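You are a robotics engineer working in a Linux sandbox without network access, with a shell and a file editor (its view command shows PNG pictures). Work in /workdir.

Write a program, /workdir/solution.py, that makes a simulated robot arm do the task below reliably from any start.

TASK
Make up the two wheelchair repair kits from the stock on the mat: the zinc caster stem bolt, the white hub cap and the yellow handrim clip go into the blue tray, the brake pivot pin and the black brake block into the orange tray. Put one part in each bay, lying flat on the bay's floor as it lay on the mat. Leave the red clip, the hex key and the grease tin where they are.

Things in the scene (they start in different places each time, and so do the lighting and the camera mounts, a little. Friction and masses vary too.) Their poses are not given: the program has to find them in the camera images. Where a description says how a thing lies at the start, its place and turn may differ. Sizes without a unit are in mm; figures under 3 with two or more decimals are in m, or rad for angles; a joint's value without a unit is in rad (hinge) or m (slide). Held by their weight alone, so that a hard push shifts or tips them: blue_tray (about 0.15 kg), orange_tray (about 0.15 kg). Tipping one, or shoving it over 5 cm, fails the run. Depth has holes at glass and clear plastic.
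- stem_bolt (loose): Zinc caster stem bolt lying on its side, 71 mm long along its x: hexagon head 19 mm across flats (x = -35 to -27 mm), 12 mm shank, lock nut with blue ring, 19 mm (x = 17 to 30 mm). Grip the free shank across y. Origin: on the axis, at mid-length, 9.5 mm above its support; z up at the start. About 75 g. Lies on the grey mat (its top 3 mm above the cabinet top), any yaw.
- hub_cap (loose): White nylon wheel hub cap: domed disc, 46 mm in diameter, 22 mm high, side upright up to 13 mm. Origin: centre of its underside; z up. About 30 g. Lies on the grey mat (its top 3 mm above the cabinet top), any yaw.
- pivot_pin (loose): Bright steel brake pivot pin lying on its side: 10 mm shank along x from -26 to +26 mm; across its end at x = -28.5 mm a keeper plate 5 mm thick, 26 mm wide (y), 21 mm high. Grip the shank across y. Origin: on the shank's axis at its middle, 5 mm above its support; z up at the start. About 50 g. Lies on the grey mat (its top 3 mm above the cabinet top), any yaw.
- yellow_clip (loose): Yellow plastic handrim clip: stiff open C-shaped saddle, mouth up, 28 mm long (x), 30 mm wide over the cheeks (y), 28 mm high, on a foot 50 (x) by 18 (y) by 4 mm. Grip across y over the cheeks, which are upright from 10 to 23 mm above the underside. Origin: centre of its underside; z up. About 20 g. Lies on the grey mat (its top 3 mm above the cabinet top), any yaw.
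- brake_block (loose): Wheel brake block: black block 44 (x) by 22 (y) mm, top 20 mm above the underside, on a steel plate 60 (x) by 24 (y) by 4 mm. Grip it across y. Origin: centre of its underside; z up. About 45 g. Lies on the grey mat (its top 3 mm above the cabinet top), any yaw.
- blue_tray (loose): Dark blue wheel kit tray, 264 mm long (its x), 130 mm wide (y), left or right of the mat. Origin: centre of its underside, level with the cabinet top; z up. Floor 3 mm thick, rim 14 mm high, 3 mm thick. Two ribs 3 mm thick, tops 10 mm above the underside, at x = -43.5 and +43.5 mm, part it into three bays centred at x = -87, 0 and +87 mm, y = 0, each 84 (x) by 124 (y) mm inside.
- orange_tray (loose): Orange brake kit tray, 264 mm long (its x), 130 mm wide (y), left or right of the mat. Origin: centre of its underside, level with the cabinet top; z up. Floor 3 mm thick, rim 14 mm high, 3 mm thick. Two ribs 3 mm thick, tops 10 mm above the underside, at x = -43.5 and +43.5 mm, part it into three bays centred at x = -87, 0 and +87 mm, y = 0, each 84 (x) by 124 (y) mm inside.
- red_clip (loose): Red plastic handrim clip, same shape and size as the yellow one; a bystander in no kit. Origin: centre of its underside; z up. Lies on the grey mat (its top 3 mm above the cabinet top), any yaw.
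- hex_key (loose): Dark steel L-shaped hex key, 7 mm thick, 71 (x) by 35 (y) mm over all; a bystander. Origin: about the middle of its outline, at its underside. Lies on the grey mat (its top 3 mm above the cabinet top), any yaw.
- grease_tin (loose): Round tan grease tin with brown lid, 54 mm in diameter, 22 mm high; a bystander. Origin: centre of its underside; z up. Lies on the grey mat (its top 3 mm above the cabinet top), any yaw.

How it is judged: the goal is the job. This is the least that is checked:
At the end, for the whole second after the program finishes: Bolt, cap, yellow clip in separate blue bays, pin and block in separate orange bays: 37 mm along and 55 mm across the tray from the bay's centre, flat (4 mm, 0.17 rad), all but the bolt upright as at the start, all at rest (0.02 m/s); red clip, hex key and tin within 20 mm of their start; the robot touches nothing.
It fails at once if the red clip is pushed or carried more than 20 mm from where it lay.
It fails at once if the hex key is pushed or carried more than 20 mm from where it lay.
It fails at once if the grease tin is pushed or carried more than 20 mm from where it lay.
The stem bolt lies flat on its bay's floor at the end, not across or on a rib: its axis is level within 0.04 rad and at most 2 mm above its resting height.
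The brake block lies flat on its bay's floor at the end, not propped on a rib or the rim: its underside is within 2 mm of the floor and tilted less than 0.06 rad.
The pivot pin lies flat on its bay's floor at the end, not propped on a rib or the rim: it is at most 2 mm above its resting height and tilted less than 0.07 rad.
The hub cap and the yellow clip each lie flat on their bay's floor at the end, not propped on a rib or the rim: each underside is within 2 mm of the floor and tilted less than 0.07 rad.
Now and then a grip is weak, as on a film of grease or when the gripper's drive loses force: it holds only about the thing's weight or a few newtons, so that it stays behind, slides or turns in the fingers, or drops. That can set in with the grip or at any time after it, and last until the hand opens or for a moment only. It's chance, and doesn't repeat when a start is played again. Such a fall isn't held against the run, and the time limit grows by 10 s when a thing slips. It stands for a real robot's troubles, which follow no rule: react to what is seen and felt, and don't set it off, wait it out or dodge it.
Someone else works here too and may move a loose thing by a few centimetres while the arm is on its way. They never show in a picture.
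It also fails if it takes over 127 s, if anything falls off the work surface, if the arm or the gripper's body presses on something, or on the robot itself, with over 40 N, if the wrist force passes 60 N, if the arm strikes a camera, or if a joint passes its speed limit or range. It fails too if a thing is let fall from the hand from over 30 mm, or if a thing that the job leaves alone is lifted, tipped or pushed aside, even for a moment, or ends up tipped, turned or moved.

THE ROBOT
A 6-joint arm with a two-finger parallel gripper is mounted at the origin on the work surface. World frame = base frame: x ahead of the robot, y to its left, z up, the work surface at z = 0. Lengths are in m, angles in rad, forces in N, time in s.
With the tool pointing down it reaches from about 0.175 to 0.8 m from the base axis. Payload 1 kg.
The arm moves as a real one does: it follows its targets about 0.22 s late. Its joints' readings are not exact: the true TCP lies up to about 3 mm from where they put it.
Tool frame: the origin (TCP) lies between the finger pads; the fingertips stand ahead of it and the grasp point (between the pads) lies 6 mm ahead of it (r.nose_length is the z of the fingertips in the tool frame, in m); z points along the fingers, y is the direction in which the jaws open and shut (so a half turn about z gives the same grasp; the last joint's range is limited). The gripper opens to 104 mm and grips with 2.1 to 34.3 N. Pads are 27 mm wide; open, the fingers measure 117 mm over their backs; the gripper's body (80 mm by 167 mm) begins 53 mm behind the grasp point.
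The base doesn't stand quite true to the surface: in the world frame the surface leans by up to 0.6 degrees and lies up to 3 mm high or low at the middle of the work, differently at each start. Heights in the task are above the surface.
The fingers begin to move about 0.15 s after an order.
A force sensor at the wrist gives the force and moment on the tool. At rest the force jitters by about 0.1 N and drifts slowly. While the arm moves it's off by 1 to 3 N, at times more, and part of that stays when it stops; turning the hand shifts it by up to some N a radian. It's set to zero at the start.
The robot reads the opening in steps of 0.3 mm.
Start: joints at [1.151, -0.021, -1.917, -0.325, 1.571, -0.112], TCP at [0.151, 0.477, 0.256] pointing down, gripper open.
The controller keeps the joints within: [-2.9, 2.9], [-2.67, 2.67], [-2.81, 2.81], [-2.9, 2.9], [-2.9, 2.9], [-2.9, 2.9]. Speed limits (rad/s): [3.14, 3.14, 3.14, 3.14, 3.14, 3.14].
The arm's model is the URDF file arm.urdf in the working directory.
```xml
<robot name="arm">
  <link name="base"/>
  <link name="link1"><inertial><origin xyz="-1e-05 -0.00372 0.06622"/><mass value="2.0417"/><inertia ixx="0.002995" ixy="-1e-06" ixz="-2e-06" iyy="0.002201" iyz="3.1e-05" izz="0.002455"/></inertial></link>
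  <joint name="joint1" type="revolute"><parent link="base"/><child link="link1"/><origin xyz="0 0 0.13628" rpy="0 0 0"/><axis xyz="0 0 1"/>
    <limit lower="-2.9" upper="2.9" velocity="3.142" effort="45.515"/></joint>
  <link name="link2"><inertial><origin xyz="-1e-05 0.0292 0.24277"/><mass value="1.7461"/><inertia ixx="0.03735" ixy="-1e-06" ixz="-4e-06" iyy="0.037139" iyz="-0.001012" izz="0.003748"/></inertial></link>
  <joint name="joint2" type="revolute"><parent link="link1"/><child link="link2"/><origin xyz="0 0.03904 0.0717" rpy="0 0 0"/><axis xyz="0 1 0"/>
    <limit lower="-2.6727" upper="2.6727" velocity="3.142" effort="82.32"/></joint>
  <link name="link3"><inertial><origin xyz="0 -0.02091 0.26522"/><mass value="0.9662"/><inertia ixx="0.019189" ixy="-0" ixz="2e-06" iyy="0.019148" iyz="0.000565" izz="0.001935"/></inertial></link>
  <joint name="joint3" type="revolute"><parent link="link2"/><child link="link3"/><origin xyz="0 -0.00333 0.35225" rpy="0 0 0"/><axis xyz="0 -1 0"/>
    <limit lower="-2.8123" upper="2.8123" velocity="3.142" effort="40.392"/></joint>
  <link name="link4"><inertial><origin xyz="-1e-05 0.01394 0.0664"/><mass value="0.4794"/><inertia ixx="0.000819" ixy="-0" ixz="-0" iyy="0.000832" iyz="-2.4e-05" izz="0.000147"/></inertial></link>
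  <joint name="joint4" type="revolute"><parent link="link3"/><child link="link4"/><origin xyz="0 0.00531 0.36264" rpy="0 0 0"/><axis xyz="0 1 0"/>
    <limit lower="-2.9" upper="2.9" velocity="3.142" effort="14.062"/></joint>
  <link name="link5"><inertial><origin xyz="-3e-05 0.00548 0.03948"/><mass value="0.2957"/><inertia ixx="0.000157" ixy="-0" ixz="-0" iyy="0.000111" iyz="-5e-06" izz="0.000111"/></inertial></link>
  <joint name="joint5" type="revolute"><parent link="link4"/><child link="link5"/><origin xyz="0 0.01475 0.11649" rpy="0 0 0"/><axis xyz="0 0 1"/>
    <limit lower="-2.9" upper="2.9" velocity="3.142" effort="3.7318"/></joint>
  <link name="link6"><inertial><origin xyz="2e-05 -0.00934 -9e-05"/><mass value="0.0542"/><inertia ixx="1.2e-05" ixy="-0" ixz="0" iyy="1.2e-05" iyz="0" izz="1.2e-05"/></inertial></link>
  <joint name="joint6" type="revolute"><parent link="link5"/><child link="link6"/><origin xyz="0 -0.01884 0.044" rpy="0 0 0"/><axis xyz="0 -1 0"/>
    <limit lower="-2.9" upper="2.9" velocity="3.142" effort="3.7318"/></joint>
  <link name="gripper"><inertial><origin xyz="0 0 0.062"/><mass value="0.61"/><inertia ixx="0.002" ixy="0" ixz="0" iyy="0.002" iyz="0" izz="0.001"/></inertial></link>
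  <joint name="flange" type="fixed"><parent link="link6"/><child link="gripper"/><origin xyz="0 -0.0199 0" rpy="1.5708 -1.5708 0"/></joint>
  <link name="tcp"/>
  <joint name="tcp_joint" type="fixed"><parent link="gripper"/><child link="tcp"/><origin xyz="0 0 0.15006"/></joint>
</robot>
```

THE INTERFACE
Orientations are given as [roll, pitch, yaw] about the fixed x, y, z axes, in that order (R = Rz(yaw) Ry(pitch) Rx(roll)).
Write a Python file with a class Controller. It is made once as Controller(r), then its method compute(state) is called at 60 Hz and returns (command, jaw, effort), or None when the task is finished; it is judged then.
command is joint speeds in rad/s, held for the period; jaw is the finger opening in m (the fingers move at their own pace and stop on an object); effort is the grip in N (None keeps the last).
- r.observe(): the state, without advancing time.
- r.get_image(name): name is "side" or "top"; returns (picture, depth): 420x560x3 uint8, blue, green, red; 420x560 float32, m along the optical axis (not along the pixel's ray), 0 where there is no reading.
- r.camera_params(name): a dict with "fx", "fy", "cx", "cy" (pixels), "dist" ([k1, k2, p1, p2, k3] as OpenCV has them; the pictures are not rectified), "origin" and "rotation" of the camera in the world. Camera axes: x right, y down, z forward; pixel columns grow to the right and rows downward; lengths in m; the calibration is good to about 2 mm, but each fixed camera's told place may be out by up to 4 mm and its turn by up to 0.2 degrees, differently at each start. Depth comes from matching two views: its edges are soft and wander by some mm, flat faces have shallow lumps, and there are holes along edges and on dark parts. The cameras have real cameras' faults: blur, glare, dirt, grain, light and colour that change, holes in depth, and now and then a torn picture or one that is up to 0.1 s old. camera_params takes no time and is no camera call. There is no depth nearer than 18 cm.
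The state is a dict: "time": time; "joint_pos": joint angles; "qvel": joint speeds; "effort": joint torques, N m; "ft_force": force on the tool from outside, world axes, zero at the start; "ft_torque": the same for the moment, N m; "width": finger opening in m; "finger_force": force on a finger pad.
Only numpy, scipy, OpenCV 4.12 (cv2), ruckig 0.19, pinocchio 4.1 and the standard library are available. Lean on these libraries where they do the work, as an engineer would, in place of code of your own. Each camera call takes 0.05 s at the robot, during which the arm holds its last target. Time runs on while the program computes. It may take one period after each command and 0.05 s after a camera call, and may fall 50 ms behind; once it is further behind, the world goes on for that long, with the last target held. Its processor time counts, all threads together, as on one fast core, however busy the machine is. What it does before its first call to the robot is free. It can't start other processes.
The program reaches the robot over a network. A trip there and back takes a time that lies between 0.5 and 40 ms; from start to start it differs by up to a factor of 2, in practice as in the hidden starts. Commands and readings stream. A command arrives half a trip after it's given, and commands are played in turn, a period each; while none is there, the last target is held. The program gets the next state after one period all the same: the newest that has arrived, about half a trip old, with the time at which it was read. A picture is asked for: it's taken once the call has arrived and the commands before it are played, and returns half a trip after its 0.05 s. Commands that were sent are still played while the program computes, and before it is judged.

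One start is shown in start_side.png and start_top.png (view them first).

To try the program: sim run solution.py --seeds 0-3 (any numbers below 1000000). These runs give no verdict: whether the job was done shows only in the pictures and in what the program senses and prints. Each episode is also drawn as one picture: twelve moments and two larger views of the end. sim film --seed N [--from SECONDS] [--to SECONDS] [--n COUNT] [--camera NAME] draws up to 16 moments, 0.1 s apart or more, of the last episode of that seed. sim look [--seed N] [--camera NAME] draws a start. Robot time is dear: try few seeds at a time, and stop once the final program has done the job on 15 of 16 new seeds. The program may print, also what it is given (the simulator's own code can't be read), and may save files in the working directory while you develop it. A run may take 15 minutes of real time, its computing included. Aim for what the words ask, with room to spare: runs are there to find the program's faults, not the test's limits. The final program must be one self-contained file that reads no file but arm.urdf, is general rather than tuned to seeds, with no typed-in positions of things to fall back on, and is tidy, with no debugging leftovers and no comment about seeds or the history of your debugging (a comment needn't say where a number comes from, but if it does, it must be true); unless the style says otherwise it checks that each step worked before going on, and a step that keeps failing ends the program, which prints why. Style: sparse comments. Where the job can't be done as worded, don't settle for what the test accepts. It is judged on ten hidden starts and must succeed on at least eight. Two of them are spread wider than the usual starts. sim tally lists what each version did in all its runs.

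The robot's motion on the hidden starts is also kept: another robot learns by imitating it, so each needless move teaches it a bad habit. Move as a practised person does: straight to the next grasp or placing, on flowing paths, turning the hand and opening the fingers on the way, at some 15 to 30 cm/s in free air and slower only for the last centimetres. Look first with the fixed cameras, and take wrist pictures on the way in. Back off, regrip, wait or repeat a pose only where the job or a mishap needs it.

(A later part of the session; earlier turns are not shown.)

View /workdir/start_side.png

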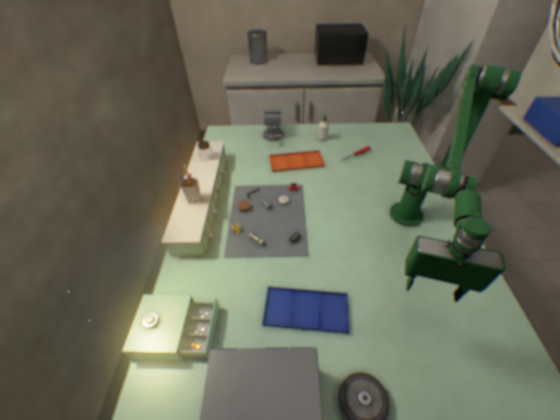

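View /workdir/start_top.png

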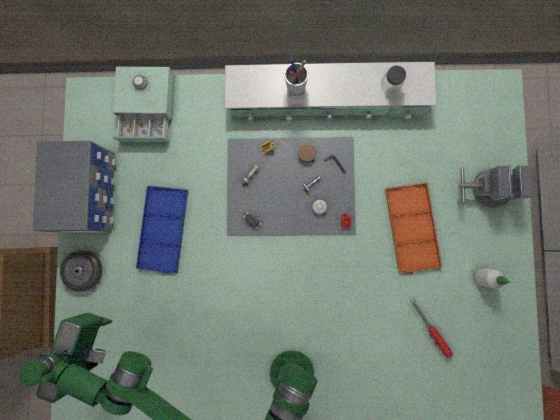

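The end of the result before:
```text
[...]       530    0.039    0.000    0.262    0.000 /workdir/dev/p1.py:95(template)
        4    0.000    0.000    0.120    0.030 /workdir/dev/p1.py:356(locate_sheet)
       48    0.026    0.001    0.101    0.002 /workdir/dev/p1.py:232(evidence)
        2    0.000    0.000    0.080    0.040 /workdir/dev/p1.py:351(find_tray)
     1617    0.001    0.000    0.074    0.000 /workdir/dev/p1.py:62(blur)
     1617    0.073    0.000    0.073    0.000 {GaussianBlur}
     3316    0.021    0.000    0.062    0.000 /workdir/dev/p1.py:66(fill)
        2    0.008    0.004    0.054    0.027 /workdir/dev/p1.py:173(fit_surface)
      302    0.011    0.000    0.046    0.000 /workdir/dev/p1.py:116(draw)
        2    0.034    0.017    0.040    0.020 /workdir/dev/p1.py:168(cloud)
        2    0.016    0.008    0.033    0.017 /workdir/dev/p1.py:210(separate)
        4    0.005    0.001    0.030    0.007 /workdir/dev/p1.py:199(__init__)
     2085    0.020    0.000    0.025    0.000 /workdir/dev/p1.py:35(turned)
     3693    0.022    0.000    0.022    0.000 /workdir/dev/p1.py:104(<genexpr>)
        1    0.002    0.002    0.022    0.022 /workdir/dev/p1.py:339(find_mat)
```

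```bash
cd /workdir; cat > dev/v7.py <<'E'
import pickle,cv2,numpy as np
out=[]
for s in range(20):
    d=pickle.load(open(f'data/s{s}.pkl','rb'))
    for n in ('top','side'):
        I=np.array([cv2.GaussianBlur(a.astype('f4'),(0,0),1) for a,b in d[n]]); med=np.median(I,0)
        D=np.array([b for a,b in d[n]]); md=np.median(D,0)
        e=[float(np.abs(i/i.mean((0,1))-med/med.mean((0,1))).mean((1,2)).max()) for i in I]
        h=[float((x==0).mean()) for x in D]
        if max(e)>2*min(e) or max(h)>1.5*min(h): 
            print(s,n,np.round(e,3),np.round(h,3)); k=int(np.argmax(e)); out.append(np.hstack([d[n][k][0],np.clip(128+(I[k]-med)*4,0,255).astype('u1'),cv2.cvtColor(np.clip(128+(D[k]-md)*5000,0,255).astype('u1'),8)]))
if out: cv2.imwrite('pics/b.png',np.vstack(out[:4]))
E
python3 dev/v7.py
```

View /workdir/pics/b.png

```text
0 side [0.001 0.007 0.001 0.001 0.001 0.005] [0.119 0.12  0.119 0.118 0.119 0.118]
1 top [0.001 0.001 0.001 0.002 0.001 0.001] [0.072 0.067 0.073 0.075 0.077 0.075]
2 side [0.002 0.007 0.007 0.005 0.002 0.003] [0.113 0.113 0.114 0.113 0.116 0.114]
3 side [0.004 0.008 0.008 0.008 0.004 0.004] [0.118 0.115 0.114 0.115 0.117 0.119]
4 top [0.066 0.036 0.031 0.072] [0.064 0.062 0.063 0.063]
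8 top [0.112 0.057 0.055 0.111] [0.08  0.075 0.078 0.081]
8 side [0.003 0.004 0.004 0.008] [0.088 0.09  0.088 0.087]
11 side [0.334 0.158 0.18  0.331] [0.105 0.109 0.106 0.109]
12 side [0.161 0.085 0.08  0.171] [0.12  0.118 0.125 0.124]
16 side [0.003 0.004 0.024 0.004] [0.125 0.124 0.123 0.124]
18 side [0.009 0.002 0.011 0.002] [0.1   0.104 0.106 0.103]
19 side [0.001 0.001 0.008 0.001] [0.118 0.119 0.12  0.117]
```

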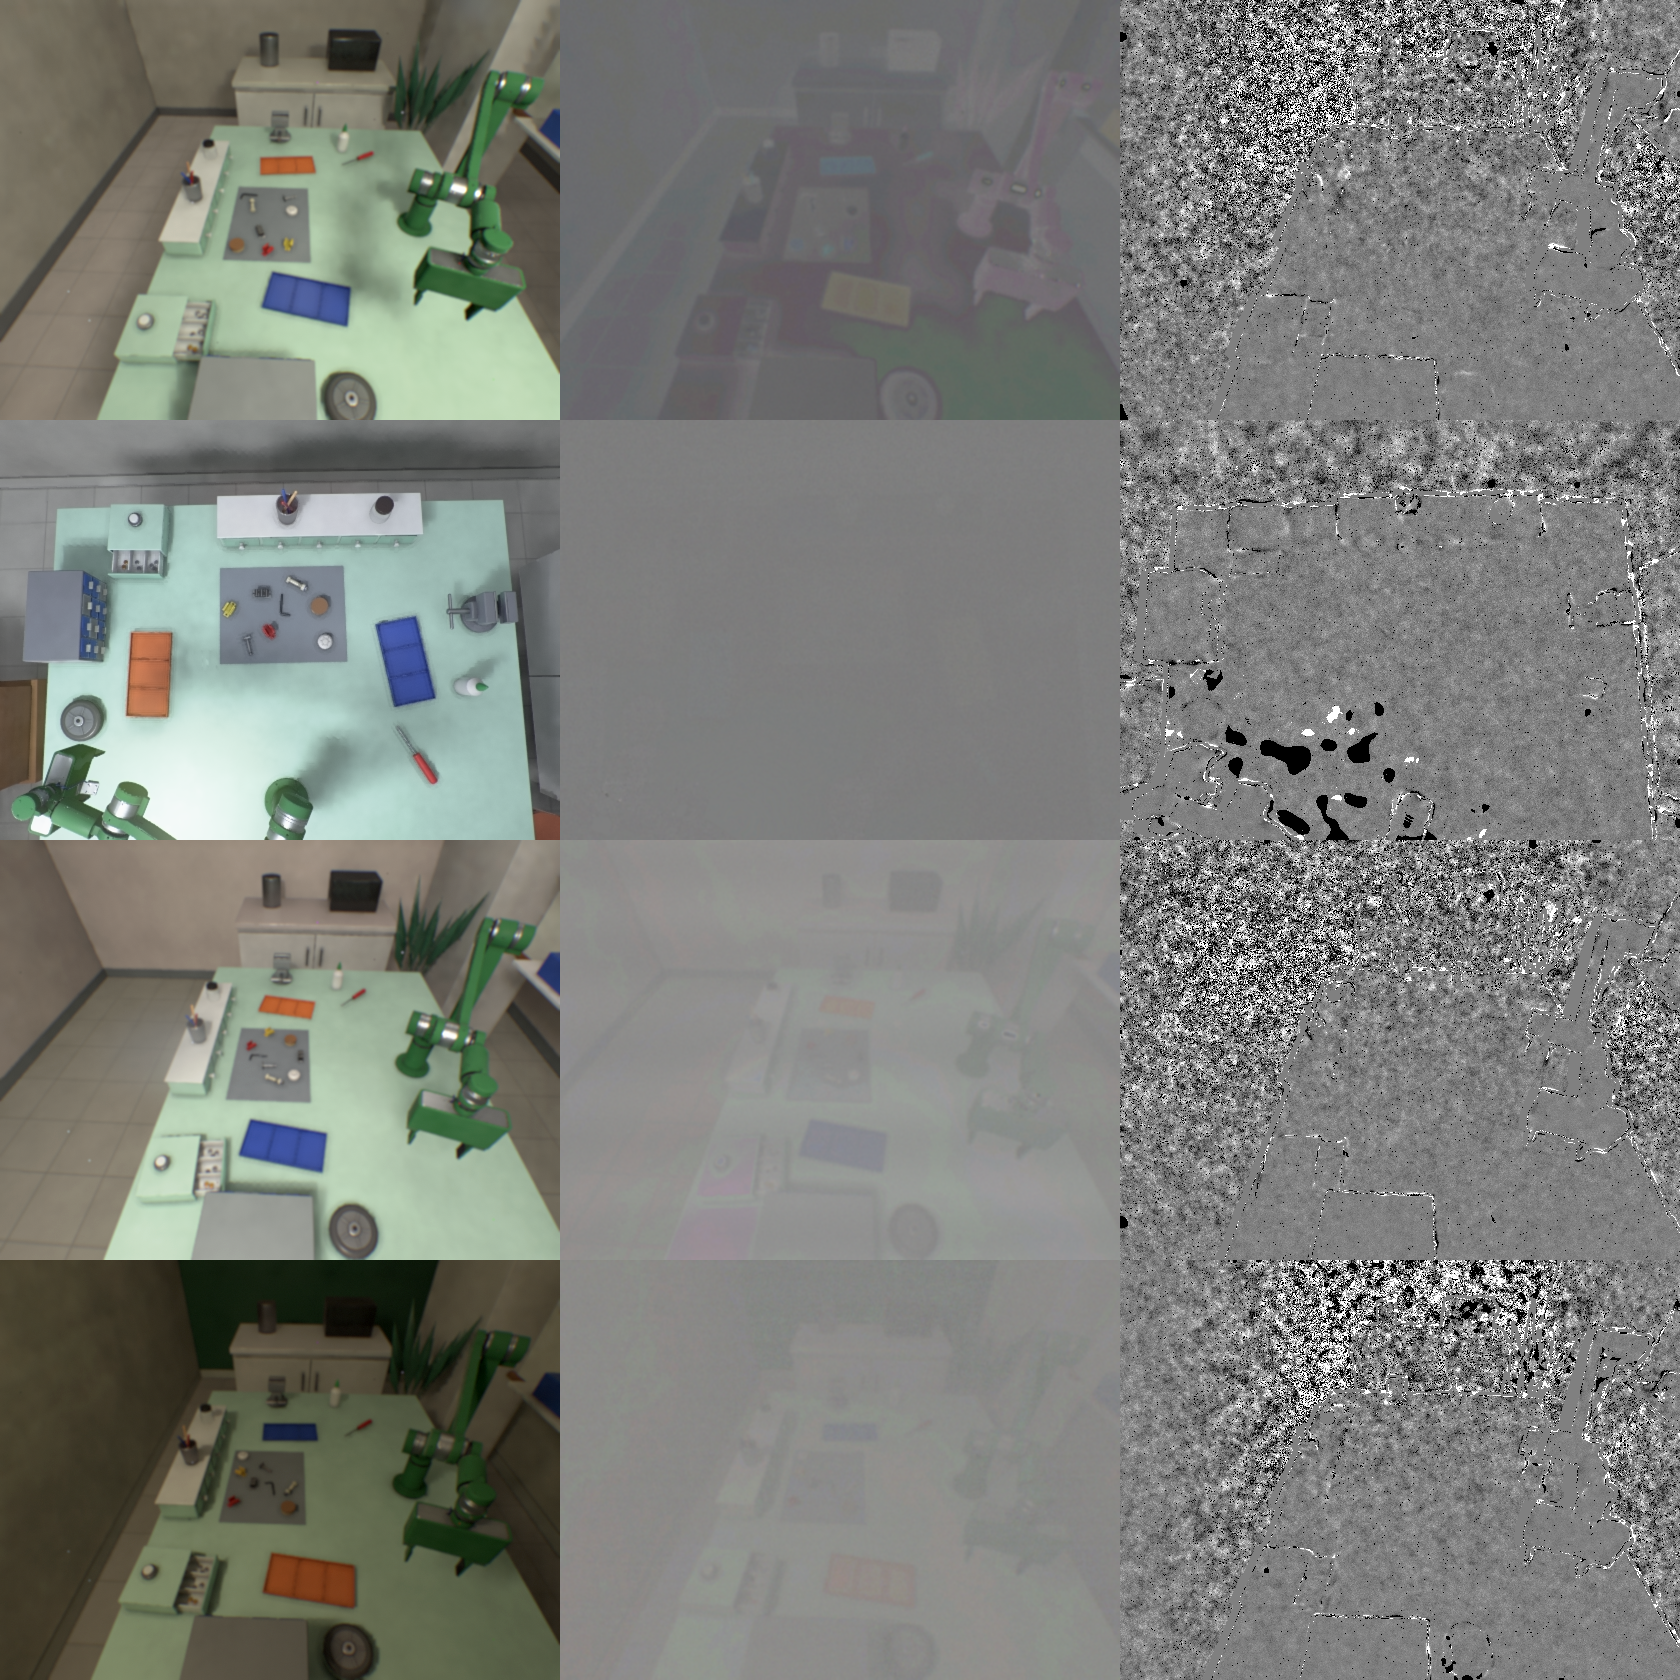

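```bash
cd /workdir; python3 - <<'E'
import pickle,cv2,numpy as np
rows=[]
for s,n in ((4,'top'),(8,'top'),(11,'side'),(12,'side')):
    d=pickle.load(open(f'data/s{s}.pkl','rb')); rows.append(np.hstack([cv2.resize(a,None,fx=.8,fy=.8) for a,b in d[n]]))
cv2.imwrite('pics/b.png',np.vstack(rows))
E
```

View /workdir/pics/b.png

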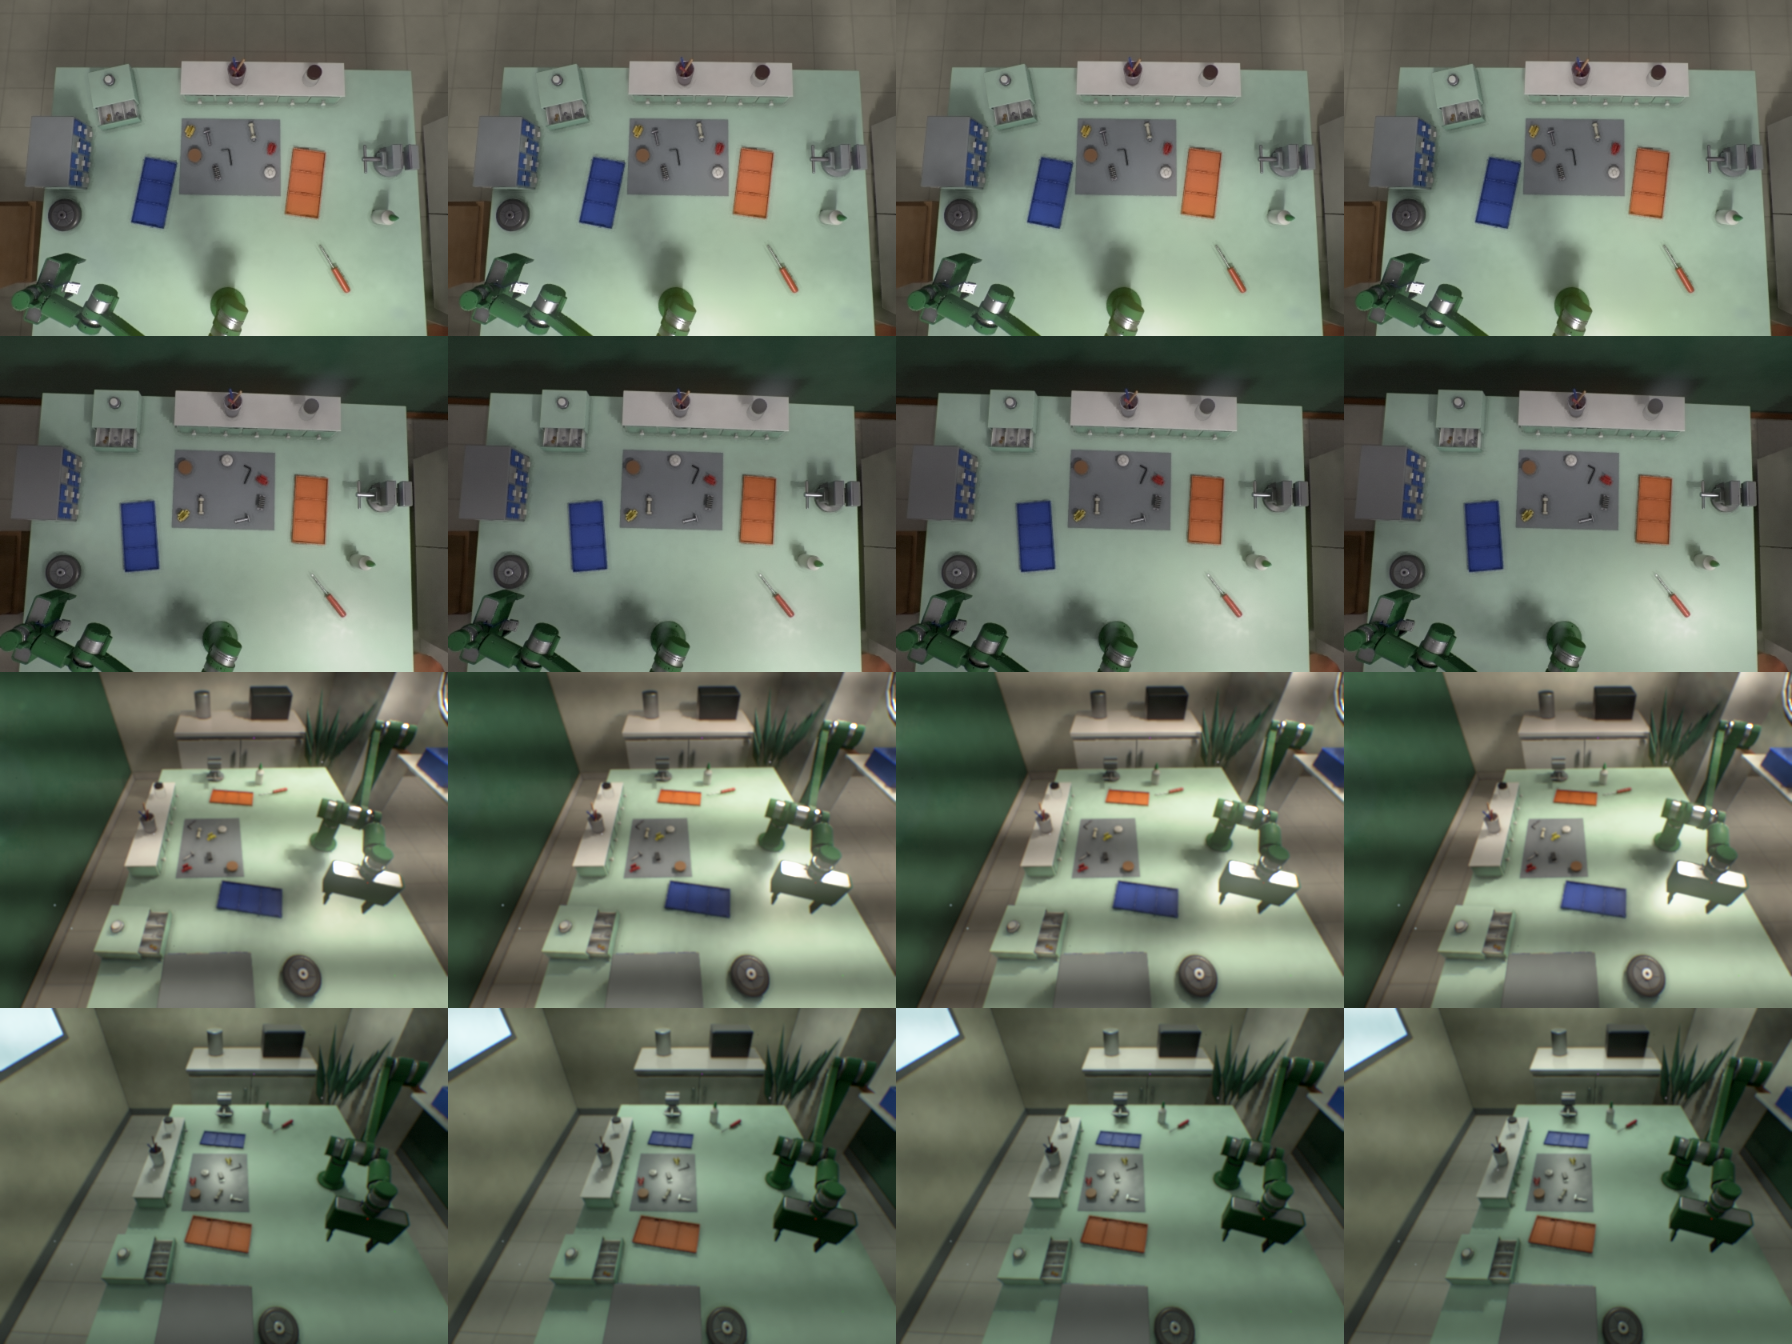

